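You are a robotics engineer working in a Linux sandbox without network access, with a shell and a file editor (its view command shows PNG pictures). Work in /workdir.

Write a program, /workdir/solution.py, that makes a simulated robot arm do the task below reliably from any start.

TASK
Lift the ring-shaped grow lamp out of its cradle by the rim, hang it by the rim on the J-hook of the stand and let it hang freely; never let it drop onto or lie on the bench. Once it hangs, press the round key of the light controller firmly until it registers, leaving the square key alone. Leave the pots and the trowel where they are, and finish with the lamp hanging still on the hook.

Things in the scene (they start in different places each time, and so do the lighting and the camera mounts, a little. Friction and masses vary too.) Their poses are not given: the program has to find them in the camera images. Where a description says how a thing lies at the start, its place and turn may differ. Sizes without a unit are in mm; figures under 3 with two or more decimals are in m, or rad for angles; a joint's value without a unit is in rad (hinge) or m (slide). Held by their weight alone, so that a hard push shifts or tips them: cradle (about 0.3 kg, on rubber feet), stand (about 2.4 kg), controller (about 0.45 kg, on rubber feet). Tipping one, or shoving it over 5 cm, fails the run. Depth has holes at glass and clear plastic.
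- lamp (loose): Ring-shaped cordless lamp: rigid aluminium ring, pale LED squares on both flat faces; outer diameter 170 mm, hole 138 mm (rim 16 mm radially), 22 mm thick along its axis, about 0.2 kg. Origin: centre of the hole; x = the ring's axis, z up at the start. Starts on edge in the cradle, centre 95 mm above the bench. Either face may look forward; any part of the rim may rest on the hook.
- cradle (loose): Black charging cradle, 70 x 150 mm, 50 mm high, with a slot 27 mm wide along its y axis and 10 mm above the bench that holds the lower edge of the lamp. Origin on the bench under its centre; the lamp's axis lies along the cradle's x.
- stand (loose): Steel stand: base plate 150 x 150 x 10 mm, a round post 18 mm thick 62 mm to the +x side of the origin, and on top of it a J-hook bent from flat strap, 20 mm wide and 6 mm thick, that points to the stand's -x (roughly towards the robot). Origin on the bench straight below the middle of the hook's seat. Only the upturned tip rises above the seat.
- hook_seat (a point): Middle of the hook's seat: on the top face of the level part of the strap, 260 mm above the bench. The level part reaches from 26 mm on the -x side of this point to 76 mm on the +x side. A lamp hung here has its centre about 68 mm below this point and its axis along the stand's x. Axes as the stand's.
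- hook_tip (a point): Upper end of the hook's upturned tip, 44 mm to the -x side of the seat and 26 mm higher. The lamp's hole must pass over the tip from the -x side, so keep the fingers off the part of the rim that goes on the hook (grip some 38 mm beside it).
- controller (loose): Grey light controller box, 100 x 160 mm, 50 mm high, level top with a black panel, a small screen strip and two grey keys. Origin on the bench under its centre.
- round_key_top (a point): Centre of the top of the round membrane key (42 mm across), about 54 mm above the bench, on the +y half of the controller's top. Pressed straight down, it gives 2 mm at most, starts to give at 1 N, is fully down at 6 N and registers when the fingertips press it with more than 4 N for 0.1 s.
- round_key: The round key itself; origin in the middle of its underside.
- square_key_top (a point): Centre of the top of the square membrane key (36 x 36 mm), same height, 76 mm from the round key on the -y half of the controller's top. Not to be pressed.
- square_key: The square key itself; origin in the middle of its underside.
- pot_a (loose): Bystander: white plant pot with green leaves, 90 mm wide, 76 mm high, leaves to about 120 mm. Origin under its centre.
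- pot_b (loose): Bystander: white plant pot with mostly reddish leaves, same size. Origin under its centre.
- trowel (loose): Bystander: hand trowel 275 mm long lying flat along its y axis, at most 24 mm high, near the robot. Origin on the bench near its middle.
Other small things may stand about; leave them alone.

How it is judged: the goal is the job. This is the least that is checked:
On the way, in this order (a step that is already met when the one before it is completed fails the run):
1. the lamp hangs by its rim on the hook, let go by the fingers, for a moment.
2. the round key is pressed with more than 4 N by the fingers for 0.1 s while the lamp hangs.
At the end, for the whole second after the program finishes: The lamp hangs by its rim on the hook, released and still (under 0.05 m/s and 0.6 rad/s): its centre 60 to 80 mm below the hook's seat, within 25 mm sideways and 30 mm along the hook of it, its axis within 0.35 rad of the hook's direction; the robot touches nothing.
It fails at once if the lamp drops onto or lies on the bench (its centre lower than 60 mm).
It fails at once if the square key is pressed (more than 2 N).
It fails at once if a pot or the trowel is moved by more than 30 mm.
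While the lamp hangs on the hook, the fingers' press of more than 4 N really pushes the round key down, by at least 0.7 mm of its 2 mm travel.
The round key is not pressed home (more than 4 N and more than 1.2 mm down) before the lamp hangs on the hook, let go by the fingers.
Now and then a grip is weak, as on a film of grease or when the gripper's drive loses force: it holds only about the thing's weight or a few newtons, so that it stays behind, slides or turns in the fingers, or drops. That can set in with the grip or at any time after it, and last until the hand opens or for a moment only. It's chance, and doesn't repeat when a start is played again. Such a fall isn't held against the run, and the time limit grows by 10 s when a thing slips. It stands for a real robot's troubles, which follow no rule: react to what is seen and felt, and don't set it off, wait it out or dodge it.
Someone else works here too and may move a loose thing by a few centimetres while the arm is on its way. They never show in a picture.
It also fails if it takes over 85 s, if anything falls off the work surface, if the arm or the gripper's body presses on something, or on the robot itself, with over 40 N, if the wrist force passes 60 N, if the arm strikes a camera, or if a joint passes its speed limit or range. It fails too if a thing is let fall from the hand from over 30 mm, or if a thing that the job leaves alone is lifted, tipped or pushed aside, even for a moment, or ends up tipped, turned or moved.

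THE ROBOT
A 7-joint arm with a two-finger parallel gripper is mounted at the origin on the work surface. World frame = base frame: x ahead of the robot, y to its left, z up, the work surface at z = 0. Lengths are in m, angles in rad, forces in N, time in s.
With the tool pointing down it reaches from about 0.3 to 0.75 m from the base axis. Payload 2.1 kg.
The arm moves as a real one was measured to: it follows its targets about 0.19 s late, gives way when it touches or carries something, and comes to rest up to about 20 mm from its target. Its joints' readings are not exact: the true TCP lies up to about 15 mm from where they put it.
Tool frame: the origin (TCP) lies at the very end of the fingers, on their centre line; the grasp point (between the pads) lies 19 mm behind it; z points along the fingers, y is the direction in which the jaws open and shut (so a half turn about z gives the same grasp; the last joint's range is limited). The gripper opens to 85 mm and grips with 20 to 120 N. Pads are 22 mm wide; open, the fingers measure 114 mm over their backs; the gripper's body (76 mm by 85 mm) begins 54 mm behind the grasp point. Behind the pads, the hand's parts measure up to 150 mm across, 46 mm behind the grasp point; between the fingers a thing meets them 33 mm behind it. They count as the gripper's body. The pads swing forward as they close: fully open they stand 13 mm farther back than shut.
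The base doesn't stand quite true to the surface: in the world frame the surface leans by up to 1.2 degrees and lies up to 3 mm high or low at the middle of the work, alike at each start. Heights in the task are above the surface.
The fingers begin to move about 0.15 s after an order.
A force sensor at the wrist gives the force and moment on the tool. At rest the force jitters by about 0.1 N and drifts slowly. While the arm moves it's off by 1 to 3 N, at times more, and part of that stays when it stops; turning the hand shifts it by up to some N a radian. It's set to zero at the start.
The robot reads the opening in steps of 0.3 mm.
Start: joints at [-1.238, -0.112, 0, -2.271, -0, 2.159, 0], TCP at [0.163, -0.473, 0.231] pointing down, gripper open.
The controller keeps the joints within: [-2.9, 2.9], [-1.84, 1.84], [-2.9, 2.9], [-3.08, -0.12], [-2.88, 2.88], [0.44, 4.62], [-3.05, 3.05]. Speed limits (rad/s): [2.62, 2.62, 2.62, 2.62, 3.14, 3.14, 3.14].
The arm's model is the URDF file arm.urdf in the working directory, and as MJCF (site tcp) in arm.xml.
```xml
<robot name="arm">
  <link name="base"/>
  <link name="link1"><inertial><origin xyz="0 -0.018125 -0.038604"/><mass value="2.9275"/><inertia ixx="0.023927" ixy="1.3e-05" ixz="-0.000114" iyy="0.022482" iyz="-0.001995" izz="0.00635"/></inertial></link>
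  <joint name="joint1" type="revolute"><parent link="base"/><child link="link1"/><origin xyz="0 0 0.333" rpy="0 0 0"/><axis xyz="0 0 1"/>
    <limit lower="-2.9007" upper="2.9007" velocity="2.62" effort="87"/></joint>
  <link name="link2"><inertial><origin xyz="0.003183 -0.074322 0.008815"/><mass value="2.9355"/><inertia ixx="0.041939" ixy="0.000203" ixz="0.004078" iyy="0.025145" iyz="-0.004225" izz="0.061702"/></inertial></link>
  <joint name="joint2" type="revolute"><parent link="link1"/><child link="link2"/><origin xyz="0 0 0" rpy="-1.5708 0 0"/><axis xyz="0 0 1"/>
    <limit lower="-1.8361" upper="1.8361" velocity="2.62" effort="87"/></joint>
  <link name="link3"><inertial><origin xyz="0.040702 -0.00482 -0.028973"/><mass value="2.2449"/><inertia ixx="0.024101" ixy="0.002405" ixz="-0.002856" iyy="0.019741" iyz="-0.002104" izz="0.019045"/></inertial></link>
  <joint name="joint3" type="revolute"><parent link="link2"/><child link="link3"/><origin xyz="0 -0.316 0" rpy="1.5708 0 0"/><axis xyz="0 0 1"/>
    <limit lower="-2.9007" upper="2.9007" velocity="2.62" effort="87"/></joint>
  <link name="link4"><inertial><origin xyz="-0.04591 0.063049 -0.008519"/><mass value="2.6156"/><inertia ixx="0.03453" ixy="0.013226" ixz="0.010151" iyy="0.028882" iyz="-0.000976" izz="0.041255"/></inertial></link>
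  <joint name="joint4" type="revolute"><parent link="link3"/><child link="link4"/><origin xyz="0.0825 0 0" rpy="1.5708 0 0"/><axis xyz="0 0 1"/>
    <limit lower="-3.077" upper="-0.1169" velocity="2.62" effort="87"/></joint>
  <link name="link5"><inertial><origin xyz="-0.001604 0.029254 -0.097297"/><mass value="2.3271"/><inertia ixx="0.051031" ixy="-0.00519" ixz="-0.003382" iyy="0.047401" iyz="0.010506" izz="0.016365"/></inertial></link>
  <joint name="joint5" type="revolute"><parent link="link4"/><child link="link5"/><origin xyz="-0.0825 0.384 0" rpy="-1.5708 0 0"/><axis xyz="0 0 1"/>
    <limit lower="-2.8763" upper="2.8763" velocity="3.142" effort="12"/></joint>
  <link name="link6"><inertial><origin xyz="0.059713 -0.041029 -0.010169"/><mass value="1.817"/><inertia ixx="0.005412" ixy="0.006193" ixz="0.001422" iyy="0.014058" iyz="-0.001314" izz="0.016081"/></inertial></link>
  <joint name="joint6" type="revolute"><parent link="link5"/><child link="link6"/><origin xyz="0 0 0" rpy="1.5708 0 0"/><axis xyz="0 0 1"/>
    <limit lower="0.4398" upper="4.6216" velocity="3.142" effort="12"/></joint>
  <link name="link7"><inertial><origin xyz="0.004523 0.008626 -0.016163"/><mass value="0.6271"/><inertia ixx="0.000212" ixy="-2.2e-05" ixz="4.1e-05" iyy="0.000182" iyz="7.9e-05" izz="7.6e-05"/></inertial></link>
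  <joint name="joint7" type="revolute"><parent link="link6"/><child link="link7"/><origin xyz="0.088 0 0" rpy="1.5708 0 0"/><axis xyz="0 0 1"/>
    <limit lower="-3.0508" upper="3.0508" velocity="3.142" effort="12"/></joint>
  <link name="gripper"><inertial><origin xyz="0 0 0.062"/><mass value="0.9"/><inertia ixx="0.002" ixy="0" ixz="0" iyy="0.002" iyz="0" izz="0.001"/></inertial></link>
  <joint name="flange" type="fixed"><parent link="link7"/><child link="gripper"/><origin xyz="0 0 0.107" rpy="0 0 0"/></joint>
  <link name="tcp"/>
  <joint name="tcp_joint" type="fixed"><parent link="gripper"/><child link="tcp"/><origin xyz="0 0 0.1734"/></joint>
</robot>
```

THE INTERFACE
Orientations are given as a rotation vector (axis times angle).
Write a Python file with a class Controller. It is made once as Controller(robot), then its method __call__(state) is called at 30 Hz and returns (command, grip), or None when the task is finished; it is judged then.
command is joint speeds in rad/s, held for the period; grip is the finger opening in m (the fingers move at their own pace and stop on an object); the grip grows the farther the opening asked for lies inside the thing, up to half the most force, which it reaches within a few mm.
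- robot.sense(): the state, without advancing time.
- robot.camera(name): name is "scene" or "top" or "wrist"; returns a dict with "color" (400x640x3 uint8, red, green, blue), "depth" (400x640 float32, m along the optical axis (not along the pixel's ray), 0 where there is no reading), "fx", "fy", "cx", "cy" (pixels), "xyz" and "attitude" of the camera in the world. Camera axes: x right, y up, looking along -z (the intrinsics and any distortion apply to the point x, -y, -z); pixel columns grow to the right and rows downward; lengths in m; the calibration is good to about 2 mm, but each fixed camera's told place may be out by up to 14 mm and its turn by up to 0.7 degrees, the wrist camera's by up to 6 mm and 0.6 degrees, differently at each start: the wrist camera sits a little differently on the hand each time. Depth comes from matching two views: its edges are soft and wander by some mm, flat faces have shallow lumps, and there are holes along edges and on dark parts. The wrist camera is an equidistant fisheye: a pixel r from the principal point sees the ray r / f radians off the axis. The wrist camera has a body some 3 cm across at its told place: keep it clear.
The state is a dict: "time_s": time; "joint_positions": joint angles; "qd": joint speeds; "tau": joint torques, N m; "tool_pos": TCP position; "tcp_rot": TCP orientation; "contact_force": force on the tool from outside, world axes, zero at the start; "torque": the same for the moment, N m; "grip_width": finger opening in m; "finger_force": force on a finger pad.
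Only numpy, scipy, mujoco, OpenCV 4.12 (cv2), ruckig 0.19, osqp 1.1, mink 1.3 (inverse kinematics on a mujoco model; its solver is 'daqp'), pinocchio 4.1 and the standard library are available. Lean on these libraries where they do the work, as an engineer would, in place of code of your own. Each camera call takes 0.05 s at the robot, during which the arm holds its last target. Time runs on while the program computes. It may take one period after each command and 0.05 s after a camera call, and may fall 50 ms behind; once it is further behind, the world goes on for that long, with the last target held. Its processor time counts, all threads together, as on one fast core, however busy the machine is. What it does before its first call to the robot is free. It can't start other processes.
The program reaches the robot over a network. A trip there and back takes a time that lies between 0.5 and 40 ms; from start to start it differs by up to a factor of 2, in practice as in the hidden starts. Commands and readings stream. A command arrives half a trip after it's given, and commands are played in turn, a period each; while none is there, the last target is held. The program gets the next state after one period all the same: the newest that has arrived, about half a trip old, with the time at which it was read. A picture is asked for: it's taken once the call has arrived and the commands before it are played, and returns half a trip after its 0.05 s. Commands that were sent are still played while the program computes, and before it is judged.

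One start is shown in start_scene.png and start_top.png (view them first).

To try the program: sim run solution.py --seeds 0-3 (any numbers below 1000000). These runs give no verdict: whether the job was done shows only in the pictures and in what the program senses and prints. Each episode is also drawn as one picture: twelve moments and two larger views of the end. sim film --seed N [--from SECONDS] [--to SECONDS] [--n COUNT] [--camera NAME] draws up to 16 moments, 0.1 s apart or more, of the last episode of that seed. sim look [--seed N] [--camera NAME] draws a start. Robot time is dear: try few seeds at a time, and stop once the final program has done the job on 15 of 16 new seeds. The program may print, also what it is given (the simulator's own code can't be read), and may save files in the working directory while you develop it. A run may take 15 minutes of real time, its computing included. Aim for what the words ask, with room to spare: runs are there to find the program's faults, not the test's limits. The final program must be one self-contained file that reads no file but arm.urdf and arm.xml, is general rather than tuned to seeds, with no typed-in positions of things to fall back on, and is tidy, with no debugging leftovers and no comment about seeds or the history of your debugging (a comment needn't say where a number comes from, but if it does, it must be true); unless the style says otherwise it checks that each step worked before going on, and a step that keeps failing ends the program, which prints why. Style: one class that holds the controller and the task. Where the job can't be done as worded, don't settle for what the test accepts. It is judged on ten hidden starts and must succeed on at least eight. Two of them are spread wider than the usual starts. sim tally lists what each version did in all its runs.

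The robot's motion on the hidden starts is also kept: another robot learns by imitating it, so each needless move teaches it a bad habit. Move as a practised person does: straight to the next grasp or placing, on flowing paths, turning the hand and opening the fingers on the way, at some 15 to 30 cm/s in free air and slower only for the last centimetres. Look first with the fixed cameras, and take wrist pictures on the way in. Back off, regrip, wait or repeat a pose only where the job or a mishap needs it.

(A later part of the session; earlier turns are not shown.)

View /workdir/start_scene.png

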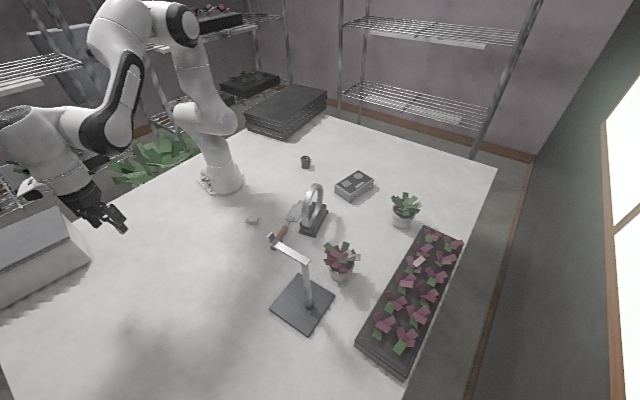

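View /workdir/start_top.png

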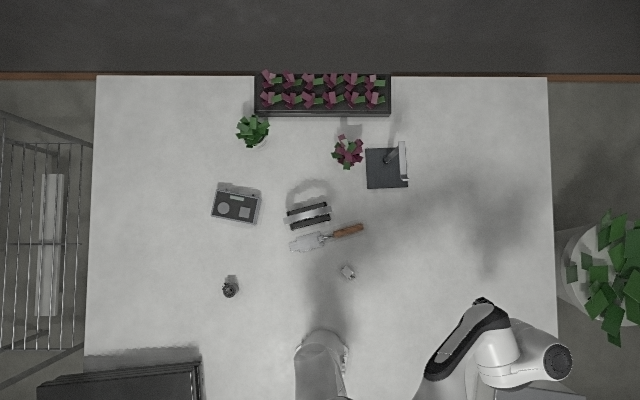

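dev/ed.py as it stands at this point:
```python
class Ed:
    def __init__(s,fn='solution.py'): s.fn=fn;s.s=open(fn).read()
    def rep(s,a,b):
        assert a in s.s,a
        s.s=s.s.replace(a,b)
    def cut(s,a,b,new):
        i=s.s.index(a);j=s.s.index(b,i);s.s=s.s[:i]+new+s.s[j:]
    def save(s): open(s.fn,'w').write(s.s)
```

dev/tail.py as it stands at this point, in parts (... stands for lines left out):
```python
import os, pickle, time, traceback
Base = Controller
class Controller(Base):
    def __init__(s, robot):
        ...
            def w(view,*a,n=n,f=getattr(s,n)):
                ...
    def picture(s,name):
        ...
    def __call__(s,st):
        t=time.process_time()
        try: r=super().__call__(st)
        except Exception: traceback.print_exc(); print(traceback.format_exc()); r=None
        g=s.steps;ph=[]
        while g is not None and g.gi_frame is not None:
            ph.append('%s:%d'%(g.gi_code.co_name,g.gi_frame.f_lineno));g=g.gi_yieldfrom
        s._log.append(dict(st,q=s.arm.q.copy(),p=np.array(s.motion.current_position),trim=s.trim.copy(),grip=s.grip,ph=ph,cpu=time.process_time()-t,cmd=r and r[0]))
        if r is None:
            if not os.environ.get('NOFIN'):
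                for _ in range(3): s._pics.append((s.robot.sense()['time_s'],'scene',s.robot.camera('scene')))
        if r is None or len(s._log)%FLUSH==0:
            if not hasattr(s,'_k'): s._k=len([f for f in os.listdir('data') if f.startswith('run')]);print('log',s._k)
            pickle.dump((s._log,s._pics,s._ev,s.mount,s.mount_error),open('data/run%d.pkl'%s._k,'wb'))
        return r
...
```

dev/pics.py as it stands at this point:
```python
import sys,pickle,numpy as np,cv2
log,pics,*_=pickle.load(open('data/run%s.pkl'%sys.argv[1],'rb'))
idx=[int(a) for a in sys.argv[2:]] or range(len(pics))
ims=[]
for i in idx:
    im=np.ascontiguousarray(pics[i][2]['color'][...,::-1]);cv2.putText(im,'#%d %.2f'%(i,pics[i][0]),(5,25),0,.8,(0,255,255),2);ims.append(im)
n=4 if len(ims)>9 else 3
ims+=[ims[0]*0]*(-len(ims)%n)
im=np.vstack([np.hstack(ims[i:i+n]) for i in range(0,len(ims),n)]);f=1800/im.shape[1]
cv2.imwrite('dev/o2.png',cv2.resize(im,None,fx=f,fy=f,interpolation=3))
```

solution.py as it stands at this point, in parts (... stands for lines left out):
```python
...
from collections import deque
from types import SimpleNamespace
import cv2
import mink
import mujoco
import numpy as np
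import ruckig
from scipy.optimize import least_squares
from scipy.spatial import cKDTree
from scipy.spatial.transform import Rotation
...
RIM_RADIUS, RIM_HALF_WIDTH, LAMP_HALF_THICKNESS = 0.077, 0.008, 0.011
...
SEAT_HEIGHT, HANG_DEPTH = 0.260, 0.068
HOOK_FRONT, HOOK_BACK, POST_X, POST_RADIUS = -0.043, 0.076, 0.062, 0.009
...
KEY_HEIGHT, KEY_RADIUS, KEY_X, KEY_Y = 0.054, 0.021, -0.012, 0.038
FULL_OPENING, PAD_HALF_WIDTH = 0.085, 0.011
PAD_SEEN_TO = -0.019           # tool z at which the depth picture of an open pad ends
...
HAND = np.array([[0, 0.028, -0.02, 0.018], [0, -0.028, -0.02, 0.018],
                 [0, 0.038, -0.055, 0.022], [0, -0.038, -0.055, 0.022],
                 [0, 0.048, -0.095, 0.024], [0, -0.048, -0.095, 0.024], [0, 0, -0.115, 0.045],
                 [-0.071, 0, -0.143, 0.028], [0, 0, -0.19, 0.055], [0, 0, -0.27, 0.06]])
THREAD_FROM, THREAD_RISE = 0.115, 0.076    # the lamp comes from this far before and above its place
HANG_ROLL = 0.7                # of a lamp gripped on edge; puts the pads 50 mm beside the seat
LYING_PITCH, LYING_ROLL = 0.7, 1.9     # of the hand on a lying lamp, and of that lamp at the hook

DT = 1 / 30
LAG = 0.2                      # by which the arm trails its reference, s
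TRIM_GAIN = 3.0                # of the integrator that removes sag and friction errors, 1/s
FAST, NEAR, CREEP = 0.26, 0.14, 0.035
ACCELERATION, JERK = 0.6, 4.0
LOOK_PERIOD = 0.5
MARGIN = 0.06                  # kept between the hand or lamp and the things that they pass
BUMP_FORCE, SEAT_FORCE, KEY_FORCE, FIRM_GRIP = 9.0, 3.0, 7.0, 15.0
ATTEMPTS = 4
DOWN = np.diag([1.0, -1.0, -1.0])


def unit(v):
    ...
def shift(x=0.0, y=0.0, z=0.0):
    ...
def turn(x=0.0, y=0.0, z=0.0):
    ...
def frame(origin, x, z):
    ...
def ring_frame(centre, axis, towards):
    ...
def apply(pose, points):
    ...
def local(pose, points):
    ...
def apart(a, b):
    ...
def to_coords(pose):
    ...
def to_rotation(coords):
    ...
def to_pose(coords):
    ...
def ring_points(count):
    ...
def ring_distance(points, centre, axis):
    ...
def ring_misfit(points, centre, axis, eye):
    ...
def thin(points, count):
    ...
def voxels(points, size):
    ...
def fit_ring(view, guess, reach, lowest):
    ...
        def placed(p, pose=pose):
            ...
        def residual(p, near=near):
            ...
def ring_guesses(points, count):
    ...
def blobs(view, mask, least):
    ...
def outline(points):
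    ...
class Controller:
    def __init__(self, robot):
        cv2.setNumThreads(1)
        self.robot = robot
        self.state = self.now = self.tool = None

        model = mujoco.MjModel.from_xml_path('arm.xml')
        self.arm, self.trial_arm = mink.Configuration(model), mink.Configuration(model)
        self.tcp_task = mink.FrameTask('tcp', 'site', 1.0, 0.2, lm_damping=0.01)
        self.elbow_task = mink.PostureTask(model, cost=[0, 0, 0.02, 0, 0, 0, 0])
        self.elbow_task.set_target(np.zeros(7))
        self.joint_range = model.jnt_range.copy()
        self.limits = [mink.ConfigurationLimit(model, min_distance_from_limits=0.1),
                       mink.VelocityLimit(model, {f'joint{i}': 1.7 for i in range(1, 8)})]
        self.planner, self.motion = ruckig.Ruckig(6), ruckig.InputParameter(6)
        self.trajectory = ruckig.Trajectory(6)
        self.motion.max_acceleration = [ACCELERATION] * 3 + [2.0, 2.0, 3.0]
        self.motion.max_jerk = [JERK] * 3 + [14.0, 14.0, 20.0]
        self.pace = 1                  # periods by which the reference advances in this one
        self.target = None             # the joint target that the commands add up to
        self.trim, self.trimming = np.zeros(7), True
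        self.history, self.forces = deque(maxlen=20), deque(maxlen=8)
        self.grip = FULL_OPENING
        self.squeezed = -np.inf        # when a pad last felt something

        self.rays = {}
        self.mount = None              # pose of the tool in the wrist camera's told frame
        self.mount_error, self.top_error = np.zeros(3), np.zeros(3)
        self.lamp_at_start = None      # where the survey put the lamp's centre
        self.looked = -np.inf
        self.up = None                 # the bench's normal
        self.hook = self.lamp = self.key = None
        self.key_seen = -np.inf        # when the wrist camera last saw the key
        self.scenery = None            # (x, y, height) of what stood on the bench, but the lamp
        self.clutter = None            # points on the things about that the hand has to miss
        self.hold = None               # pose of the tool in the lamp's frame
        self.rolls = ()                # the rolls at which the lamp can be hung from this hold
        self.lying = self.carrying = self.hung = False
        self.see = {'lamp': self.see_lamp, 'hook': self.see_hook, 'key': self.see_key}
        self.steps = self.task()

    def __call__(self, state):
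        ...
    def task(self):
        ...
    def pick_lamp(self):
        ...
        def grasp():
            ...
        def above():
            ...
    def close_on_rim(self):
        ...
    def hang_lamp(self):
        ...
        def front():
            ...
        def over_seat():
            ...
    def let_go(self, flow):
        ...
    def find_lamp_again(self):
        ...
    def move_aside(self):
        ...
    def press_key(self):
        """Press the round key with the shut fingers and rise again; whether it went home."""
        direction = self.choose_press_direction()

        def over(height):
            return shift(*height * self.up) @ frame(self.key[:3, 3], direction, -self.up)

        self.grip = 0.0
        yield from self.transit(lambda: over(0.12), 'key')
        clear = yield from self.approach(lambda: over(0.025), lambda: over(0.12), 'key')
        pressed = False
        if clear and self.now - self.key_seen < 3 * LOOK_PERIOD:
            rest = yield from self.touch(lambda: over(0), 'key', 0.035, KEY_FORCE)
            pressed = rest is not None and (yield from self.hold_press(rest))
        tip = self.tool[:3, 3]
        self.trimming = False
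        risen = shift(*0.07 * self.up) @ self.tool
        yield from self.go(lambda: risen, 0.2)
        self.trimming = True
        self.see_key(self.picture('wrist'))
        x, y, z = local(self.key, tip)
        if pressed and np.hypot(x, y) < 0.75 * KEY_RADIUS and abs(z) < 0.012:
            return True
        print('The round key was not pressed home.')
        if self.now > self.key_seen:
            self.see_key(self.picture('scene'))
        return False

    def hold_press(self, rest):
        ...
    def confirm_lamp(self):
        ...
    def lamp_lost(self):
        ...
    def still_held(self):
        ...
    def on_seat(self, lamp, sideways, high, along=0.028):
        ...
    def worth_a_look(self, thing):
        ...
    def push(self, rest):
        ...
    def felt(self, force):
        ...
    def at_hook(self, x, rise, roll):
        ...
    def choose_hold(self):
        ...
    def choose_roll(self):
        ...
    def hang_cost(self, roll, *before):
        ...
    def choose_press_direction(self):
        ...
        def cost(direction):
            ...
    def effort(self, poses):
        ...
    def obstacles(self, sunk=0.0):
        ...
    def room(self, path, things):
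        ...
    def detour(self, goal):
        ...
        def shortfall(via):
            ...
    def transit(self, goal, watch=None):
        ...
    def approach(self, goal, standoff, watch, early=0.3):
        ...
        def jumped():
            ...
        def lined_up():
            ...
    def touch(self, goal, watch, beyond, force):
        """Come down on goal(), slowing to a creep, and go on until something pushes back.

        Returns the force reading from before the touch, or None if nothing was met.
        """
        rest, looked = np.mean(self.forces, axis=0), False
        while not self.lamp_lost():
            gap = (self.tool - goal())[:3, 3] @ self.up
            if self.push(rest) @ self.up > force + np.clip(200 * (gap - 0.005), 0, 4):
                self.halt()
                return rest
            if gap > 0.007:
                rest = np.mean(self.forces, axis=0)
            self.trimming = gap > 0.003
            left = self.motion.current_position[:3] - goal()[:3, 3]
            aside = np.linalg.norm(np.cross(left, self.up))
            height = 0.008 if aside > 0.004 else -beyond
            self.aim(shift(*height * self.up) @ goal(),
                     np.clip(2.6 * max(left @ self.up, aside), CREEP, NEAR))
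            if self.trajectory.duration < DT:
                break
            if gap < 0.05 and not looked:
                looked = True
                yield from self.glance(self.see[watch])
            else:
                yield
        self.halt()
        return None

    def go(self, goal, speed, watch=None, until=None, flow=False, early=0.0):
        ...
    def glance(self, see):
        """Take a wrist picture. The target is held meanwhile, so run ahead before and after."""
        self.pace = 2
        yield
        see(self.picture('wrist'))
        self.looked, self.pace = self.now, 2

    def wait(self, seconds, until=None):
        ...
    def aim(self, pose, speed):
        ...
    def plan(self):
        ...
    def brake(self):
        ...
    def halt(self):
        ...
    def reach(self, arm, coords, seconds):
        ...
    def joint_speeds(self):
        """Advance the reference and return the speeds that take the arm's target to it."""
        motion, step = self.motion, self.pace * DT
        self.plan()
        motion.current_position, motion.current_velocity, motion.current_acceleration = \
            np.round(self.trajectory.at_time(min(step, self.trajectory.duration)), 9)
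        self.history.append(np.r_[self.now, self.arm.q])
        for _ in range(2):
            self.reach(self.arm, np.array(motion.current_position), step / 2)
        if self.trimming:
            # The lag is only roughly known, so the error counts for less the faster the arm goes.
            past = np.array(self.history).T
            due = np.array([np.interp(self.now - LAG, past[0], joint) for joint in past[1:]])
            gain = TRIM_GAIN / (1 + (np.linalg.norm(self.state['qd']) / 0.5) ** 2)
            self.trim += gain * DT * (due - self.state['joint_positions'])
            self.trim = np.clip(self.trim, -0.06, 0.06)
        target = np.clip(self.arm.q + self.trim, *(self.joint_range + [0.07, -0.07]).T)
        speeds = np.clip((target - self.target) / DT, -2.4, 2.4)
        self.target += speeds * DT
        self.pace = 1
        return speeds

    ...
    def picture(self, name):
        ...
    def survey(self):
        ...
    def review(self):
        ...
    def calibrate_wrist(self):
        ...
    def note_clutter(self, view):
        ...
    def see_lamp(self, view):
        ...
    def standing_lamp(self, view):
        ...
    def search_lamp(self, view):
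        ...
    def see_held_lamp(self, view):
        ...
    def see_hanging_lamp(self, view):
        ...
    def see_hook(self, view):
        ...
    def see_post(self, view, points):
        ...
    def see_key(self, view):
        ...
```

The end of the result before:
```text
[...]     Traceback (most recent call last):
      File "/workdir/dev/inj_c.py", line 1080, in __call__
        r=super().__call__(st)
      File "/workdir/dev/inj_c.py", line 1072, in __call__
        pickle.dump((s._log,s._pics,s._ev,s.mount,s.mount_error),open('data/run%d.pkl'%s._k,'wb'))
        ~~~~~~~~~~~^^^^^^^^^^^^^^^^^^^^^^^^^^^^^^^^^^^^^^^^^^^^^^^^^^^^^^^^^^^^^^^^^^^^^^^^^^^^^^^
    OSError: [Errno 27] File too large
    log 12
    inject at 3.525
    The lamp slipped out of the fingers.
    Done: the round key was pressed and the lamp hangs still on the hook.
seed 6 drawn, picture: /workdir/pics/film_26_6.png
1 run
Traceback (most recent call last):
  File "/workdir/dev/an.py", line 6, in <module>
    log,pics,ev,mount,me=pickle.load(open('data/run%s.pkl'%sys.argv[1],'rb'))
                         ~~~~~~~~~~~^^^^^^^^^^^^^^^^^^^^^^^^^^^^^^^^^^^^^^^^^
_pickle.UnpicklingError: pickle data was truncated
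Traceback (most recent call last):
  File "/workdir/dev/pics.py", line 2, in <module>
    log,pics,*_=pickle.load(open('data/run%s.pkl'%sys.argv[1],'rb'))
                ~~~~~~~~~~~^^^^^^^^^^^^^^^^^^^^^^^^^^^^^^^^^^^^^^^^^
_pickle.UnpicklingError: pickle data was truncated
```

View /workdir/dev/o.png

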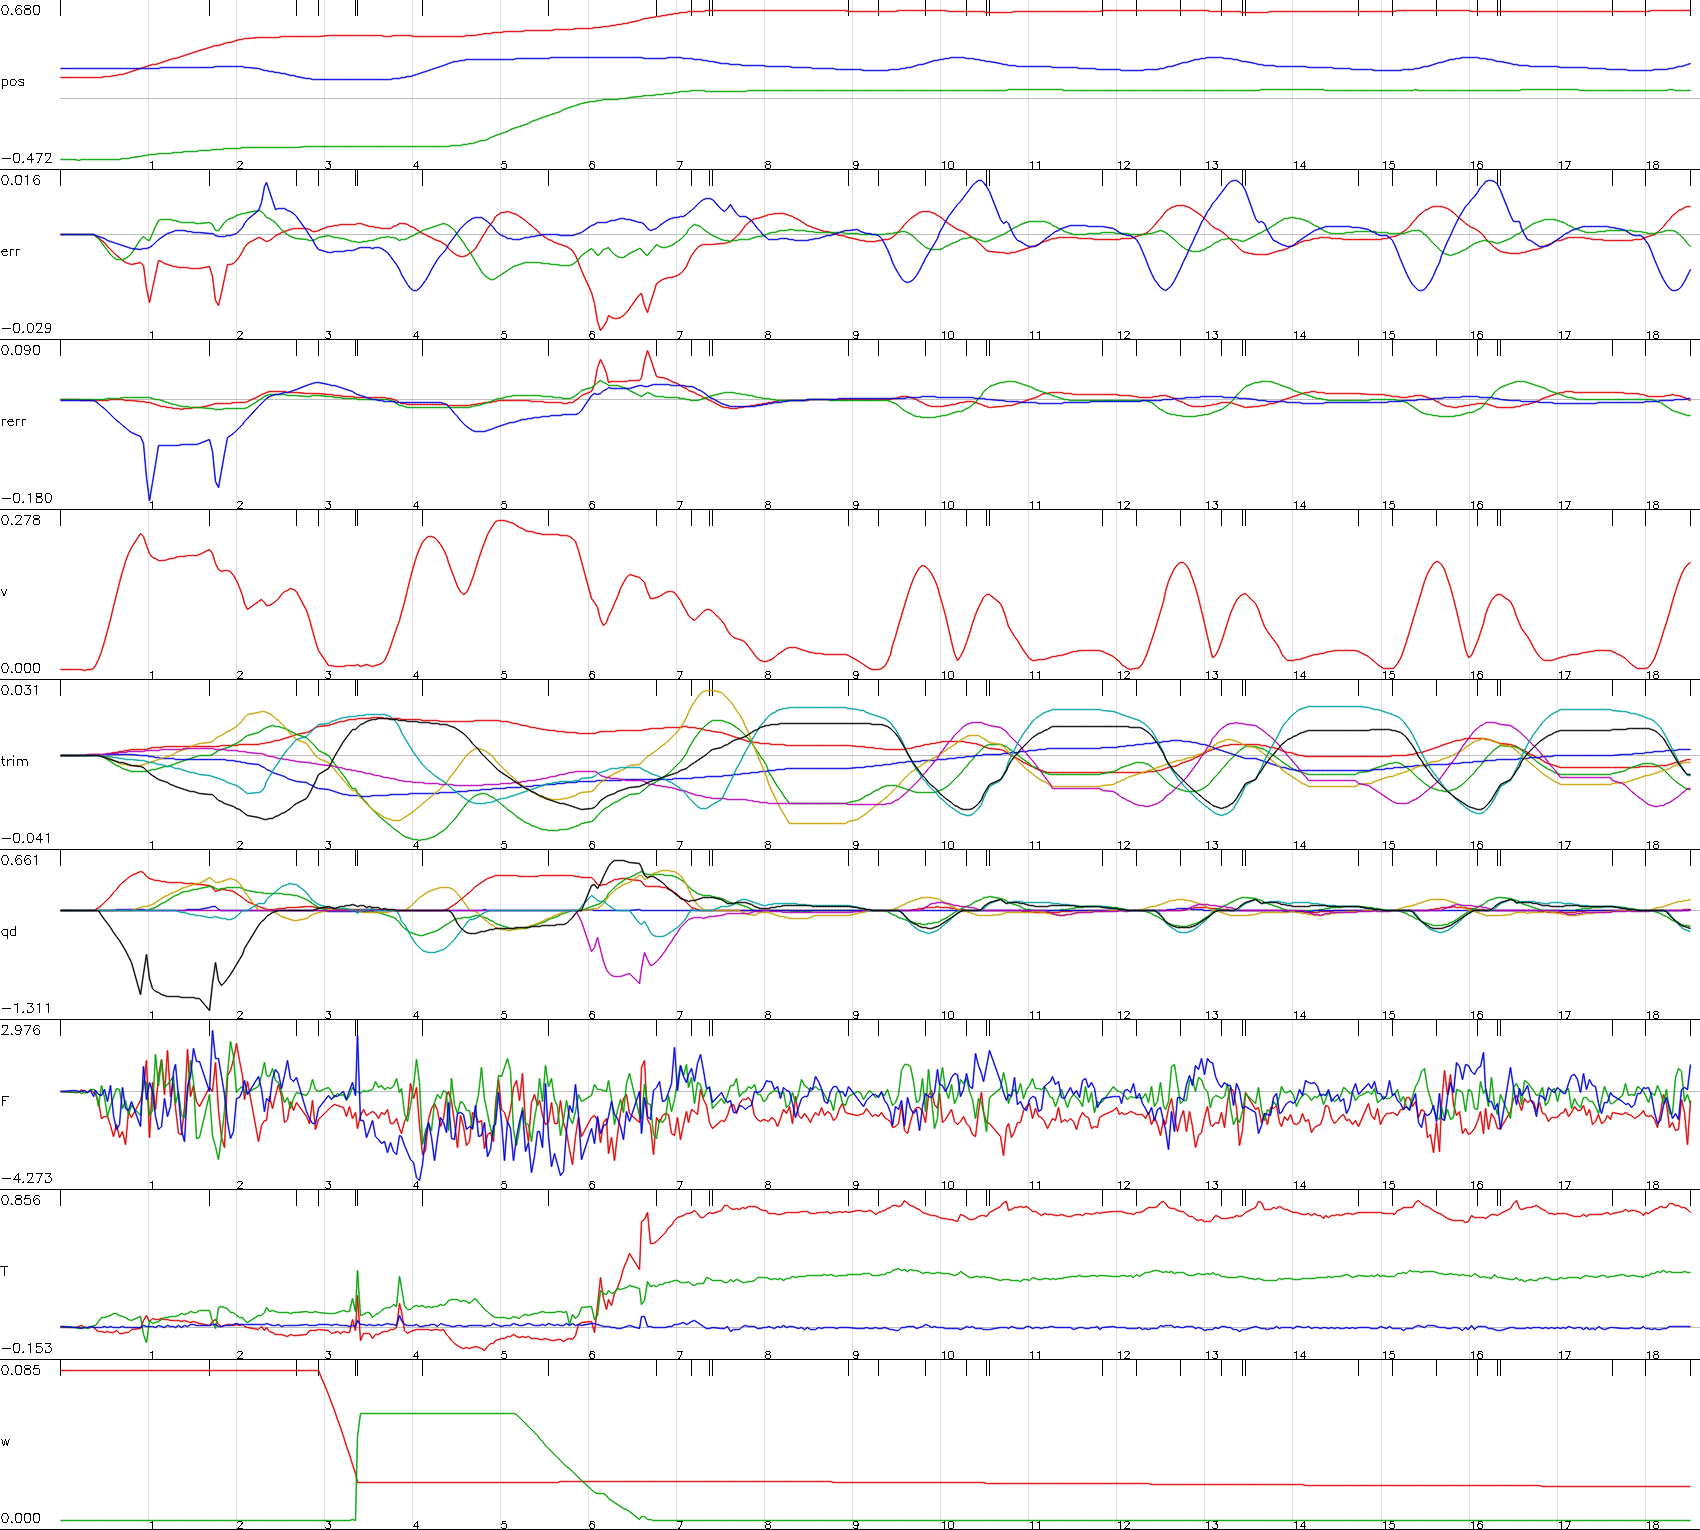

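```bash
cd /workdir/dev; python - <<'E'
from ed import Ed
e=Ed('tail.py');e.rep("pickle.dump((s._log,s._pics,","pickle.dump((s._log,[(t_,n_,dict(c,depth=np.uint16(c['depth'].clip(0,6)*1e4),color=cv2.imencode('.jpg',c['color'],[1,95])[1])) for t_,n_,c in s._pics[-70:]],");e.save()
e=Ed('inj.py');e.rep("FLUSH=60","");e.save();e=Ed('inj2.py');e.rep("FLUSH=60","");e.save()
open('ld.py','w').write('''import pickle,cv2,numpy as np
def ld(k):
    r=pickle.load(open('data/run%s.pkl'%k,'rb'))
    for _,_,c in r[1]:
        if c['depth'].dtype==np.uint16: c['depth']=np.float32(c['depth']/1e4);c['color']=cv2.imdecode(c['color'],1)
    return r
''')
for f,a in(('an.py','sys.argv[1]'),('pics.py','sys.argv[1]'),('rep.py','k')):
    e=Ed(f);e.rep("pickle.load(open('data/run%%s.pkl'%%%s,'rb'))"%a,"ld(%s)"%a);e.s="from ld import ld\n"+e.s;e.save()
E
cd ..; sim film --seed 6 --from 5 --to 14 --n 16
```

```bash
cd /workdir; ls -t pics | head -3; cp pics/$(ls -t pics | head -1) dev/f.png; python - <<'E'
import sys;sys.path.insert(0,'dev')
from ld import ld
log=ld(11)[0];g=None
for l in log:
    if 5<l['time_s']<6.9: print(round(l['time_s'],2),round(l['finger_force'],2),round(l['grip_width'],5),end=' | ')
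E
```

View /workdir/dev/f.png

```text
picture: /workdir/pics/part_1_6.png
```

```text
part_1_6.png
film_26_6.png
film_25_7.png
5.02 60.67 0.02117 | 5.05 60.67 0.02117 | 5.08 60.67 0.02117 | 5.12 60.67 0.02117 | 5.15 60.67 0.02117 | 5.18 60.02 0.02117 | 5.22 58.39 0.02117 | 5.25 56.64 0.02117 | 5.28 54.9 0.02117 | 5.32 53.16 0.02142 | 5.35 51.41 0.02142 | 5.38 49.67 0.02142 | 5.42 47.93 0.02142 | 5.45 46.18 0.02142 | 5.48 44.44 0.02142 | 5.52 42.71 0.02142 | 5.55 40.97 0.02142 | 5.58 39.24 0.02142 | 5.62 37.51 0.02142 | 5.65 35.78 0.02142 | 5.68 34.07 0.02167 | 5.72 32.37 0.02167 | 5.75 30.68 0.02167 | 5.78 29.05 0.02167 | 5.82 27.34 0.02167 | 5.85 25.69 0.02167 | 5.88 24.07 0.02167 | 5.92 22.51 0.02167 | 6.03 17.12 0.02192 | 6.07 15.64 0.02192 | 6.1 14.82 0.02192 | 6.13 14.83 0.02192 | 6.17 14.87 0.02192 | 6.2 13.69 0.02192 | 6.23 12.43 0.02192 | 6.27 11.15 0.02192 | 6.3 9.94 0.02192 | 6.33 8.89 0.02192 | 6.37 7.69 0.02192 | 6.4 6.66 0.02192 | 6.43 5.76 0.02192 | 6.47 5.01 0.02218 | 6.58 0.05 0.02218 | 6.61 2.14 0.02218 | 6.64 1.8 0.02218 | 6.67 0.5 0.02218 | 6.71 0.0 0.02218 | 6.74 0.0 0.02218 | 6.78 0.0 0.02218 | 6.81 0.0 0.02218 | 6.84 0.0 0.02218 | 6.88 0.0 0.02218 |
```

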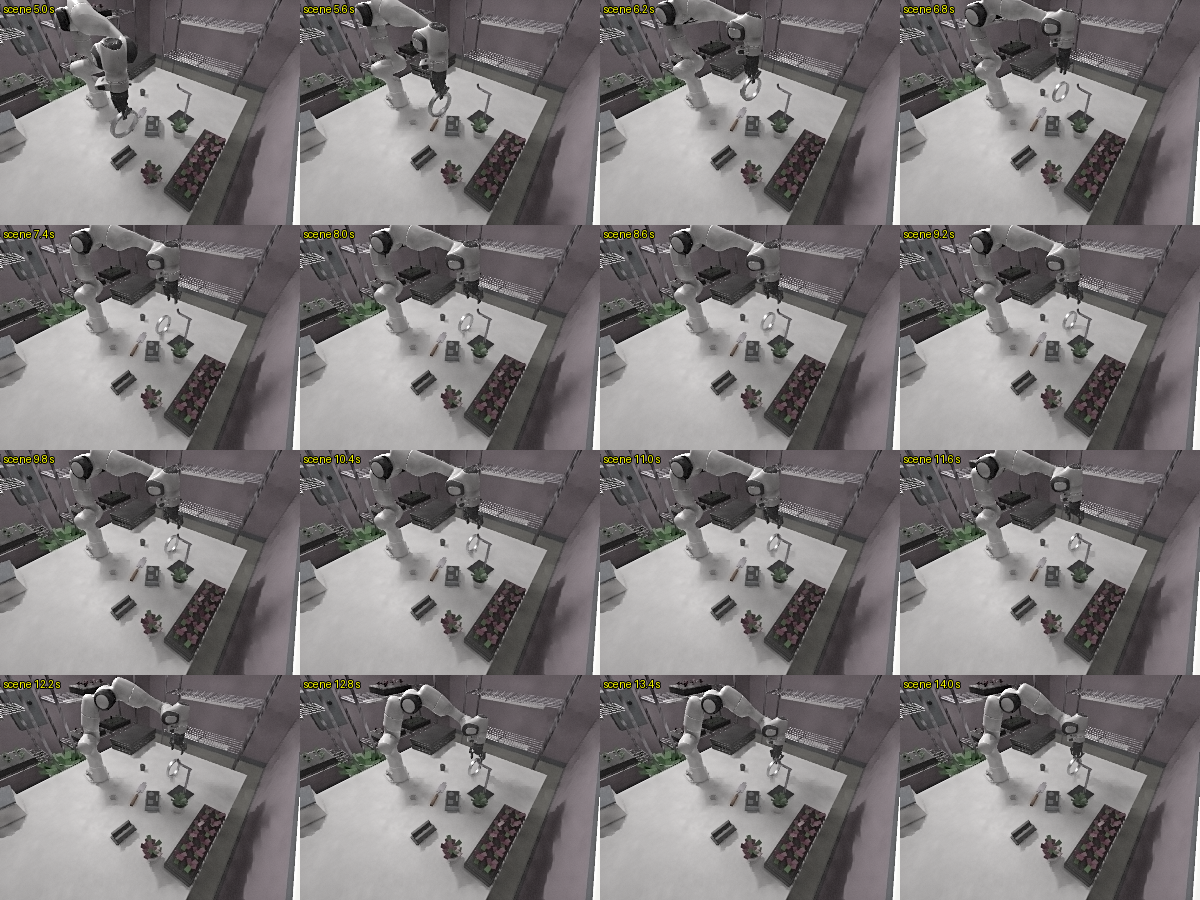

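```bash
cd /workdir/dev; python - <<'E'
from ed import Ed
e=Ed('../solution.py')
e.rep("""        self.pace = 2
        yield
        see(self.picture('wrist'))
        self.looked, self.pace = self.now, 2
""","""        self.hurry = 3
        while self.hurry:
            yield
        see(self.picture('wrist'))
        self.looked, self.hurry = self.now, 3
""")
e.rep("        self.pace = 1                  # periods by which the reference advances in this one","        self.hurry = 0                 # periods left in which the reference makes up for a picture")
e.rep("motion, step = self.motion, self.pace * DT","motion, step = self.motion, DT * (1.35 if self.hurry else 1)")
e.rep("        self.pace = 1\n","        self.hurry = max(0, self.hurry - 1)\n")
e.rep("if gap < 0.05 and not looked","if gap < 0.057 and not looked")
e.rep("LOOK_PERIOD = 0.5","LOOK_PERIOD = 0.45")
e.rep("3 * LOOK_PERIOD","1.5")
e.save()
E
cd ..; mk(){ cat solution.py dev/tail.py dev/$3 > dev/inj_$1.py; echo "$2" >> dev/inj_$1.py; }
mk c "WHEN=lambda s:True;UNTIL=lambda s:False;FORCE=9" inj2.py
mk d "WHEN=lambda s:True;UNTIL=lambda s:s.tool[2,3]<.295 and apart(s.tool,s.hook)<.07;FORCE=9" inj2.py
sim run dev/inj_c.py --seeds 6;  python dev/an.py 13 | grep -v see_key; cp dev/o.png dev/p13.png; sim run dev/inj_d.py --seeds 6;  python dev/an.py 14 | grep -v see_key
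```

```text
seed 6: ran (17.03 s)
  peaks (forces smoothed over 0.04 s; joint_speed as a share of its limit): {'wrist_N': 10.15, 'joint_speed': 0.31}
  printed:
    inject at 3.475
    Done: the round key was pressed and the lamp hangs still on the hook.
    log 13
seed 6 drawn, picture: /workdir/pics/film_27_6.png
1 run
0.00 pick_lamp:303 transit:643 [ 0.1631 -0.4719  0.2295]
0.00     see_lamp #1 top 0.024 [ 0.5465 -0.2483  0.094 ]   -7
0.00     see_hook #1 top 0.004 [0.6108 0.2656 0.2572]   -9
1.24     see_lamp #2 wrist 0.016 [ 0.5485 -0.266   0.0912]   -9
1.82 pick_lamp:304 approach:657 [ 0.431  -0.3162  0.2444]
1.82     see_lamp #3 wrist 0.008 [ 0.5489 -0.2626  0.0944]   -9
2.39     see_lamp #4 wrist 0.012 [ 0.5483 -0.2598  0.0958]  -10
2.83 pick_lamp:308 [ 0.5519 -0.2668  0.1685]
3.10 pick_lamp:310 close_on_rim:322 [ 0.5519 -0.2588  0.1469]
3.10     see_hook #5 top 0.016 [0.6126 0.2542 0.2577]  -10
3.41 pick_lamp:310 close_on_rim:324 [ 0.5528 -0.2599  0.1461]
3.48 pick_lamp:315 [ 0.5524 -0.2605  0.1466]
4.21 hang_lamp:343 transit:642 [ 0.5474 -0.2588  0.2003]
6.04 hang_lamp:343 transit:643 [0.4864 0.0778 0.3358]
6.41 hang_lamp:345 approach:657 [0.4685 0.1663 0.3452]
6.41     see_held_lamp #6 wrist 0.012 [ 0.002  -0.0008  0.0501]  -90 centre in tool [-0.0034  0.002   0.05  ]
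6.41     see_hook #6 wrist 0.012 [0.6251 0.2532 0.2673]  -11 lamp in hook [-0.1395 -0.1062  0.0311]
6.96     see_held_lamp #7 wrist 0.016 [ 0.0019 -0.0008  0.0503]  -90 centre in tool [-0.0034  0.0019  0.0502]
6.96     see_hook #7 wrist 0.016 [0.6263 0.2564 0.2682]  -12 lamp in hook [-0.1282 -0.0062  0.0123]
7.54 hang_lamp:358 [0.5782 0.2476 0.3193]
7.54     see_post #8 wrist 0.000 [0.6263 0.2564 0.2682]  -12 lamp in hook [-0.0444  0.0057  0.008 ]
7.54     see_hook #8 wrist 0.004 [0.6263 0.2564 0.2682]  -12 lamp in hook [-0.0444  0.0057  0.008 ]
7.95 hang_lamp:359 touch:691 [0.6141 0.2226 0.3023]
8.05 hang_lamp:359 touch:689 [0.6186 0.2221 0.295 ]
8.15 hang_lamp:359 touch:691 [0.6222 0.2227 0.2855]
8.15     see_hook #9 wrist 0.008 [0.6216 0.2574 0.2629]  -10 lamp in hook [ 0.0067 -0.0009 -0.0183]
9.66 hang_lamp:375 let_go:381 [0.6172 0.225  0.2224]
9.66     see_held_lamp #10 wrist 0.016 [ 0.0015 -0.0045  0.0509]  -90 centre in tool [-0.0194  0.0015  0.0473]
9.66     see_hook #10 wrist 0.004 [0.6216 0.2581 0.2626]  -10 lamp in hook [ 0.0007  0.0111 -0.0671]
10.00 hang_lamp:375 let_go:384 [0.6162 0.2243 0.2157]
10.50 hang_lamp:376 [0.6181 0.2215 0.2175]
10.60 press_key:431 transit:642 [0.6211 0.2186 0.2311]
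10.60     see_hanging_lamp #11 wrist 0.020 [0.6238 0.2682 0.1953]  -10 HUNG
11.28 press_key:431 transit:643 [0.5944 0.1644 0.3137]
11.68 press_key:432 approach:657 [0.5512 0.1206 0.269 ]
12.68 press_key:435 touch:691 [0.505  0.0745 0.1314]
12.82 press_key:435 touch:689 [0.5057 0.0735 0.1132]
12.92 press_key:435 touch:691 [0.506  0.0736 0.0991]
13.96 press_key:436 hold_press:462 [0.5092 0.0743 0.0548]
14.19 press_key:440 [0.5094 0.0743 0.0549]
15.09 confirm_lamp:480 [0.5212 0.0758 0.1092]
15.43  [0.5201 0.0759 0.1222]
cpu [(0.0, 0.159), (3.1, 0.065), (15.09, 0.113)]
seed 6: ran (16.83 s)
  peaks (forces smoothed over 0.04 s; joint_speed as a share of its limit): {'wrist_N': 13.66, 'joint_speed': 0.31}
  printed:
    inject at 3.475
    Done: the round key was pressed and the lamp hangs still on the hook.
    log 14
seed 6 drawn, picture: /workdir/pics/film_28_6.png
1 run
0.00 pick_lamp:303 transit:643 [ 0.1631 -0.4719  0.2295]
0.00     see_lamp #1 top 0.012 [ 0.5465 -0.2483  0.094 ]   -7
0.00     see_hook #1 top 0.000 [0.6108 0.2656 0.2572]   -9
1.24     see_lamp #2 wrist 0.008 [ 0.5485 -0.266   0.0912]   -9
1.82 pick_lamp:304 approach:657 [ 0.431  -0.3162  0.2444]
1.82     see_lamp #3 wrist 0.008 [ 0.5489 -0.2626  0.0944]   -9
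2.39     see_lamp #4 wrist 0.016 [ 0.5483 -0.2598  0.0958]  -10
2.83 pick_lamp:308 [ 0.5519 -0.2668  0.1685]
3.10 pick_lamp:310 close_on_rim:322 [ 0.5519 -0.2588  0.1469]
3.10     see_hook #5 top 0.016 [0.6126 0.2542 0.2577]  -10
3.41 pick_lamp:310 close_on_rim:324 [ 0.5528 -0.2599  0.1461]
3.48 pick_lamp:315 [ 0.5524 -0.2605  0.1466]
4.21 hang_lamp:343 transit:642 [ 0.5474 -0.2588  0.2003]
6.04 hang_lamp:343 transit:643 [0.4864 0.0778 0.3358]
6.41 hang_lamp:345 approach:657 [0.4685 0.1663 0.3452]
6.41     see_held_lamp #6 wrist 0.008 [ 0.002  -0.0008  0.0501]  -90 centre in tool [-0.0034  0.002   0.05  ]
6.41     see_hook #6 wrist 0.012 [0.6251 0.2532 0.2673]  -11 lamp in hook [-0.1395 -0.1062  0.0311]
6.96     see_held_lamp #7 wrist 0.012 [ 0.0019 -0.0008  0.0503]  -90 centre in tool [-0.0034  0.0019  0.0502]
6.96     see_hook #7 wrist 0.016 [0.6263 0.2564 0.2682]  -12 lamp in hook [-0.1282 -0.0062  0.0123]
7.54 hang_lamp:358 [0.5782 0.2476 0.3193]
7.54     see_post #8 wrist 0.000 [0.6263 0.2564 0.2682]  -12 lamp in hook [-0.0444  0.0057  0.008 ]
7.54     see_hook #8 wrist 0.004 [0.6263 0.2564 0.2682]  -12 lamp in hook [-0.0444  0.0057  0.008 ]
7.95 hang_lamp:359 touch:691 [0.6141 0.2226 0.3023]
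8.05 hang_lamp:359 touch:689 [0.6186 0.2221 0.295 ]
8.15 hang_lamp:359 touch:691 [0.6222 0.2227 0.2855]
8.15     see_hook #9 wrist 0.004 [0.6216 0.2574 0.2629]  -10 lamp in hook [ 0.0067 -0.0009 -0.0183]
9.53 hang_lamp:375 let_go:381 [0.6203 0.2283 0.2397]
9.53     see_held_lamp #10 wrist 0.016 [0.0016 0.002  0.0512]  -90 centre in tool [0.0089 0.0016 0.0504]
9.53     see_hook #10 wrist 0.004 [0.6217 0.2578 0.2624]  -10 lamp in hook [ 0.0034 -0.0043 -0.0681]
9.87 hang_lamp:375 let_go:384 [0.6181 0.2279 0.2293]
10.43 hang_lamp:376 [0.6207 0.2174 0.2141]
10.53 press_key:431 transit:643 [0.6231 0.2148 0.2412]
10.53     see_hanging_lamp #11 wrist 0.008 [0.6238 0.2523 0.1943]  -11 HUNG
11.55 press_key:432 approach:657 [0.5562 0.1228 0.2676]
12.52 press_key:435 touch:691 [0.5045 0.0757 0.1339]
12.68 press_key:435 touch:689 [0.5038 0.0746 0.1123]
12.78 press_key:435 touch:691 [0.5043 0.0742 0.099 ]
13.79 press_key:436 hold_press:462 [0.5083 0.0739 0.0549]
14.03 press_key:440 [0.5086 0.074  0.055 ]
14.89 confirm_lamp:480 [0.5205 0.0754 0.1066]
15.22  [0.5196 0.0752 0.1224]
cpu [(0.0, 0.11), (14.89, 0.105)]
```

View /workdir/dev/p13.png

View /workdir/dev/o.png

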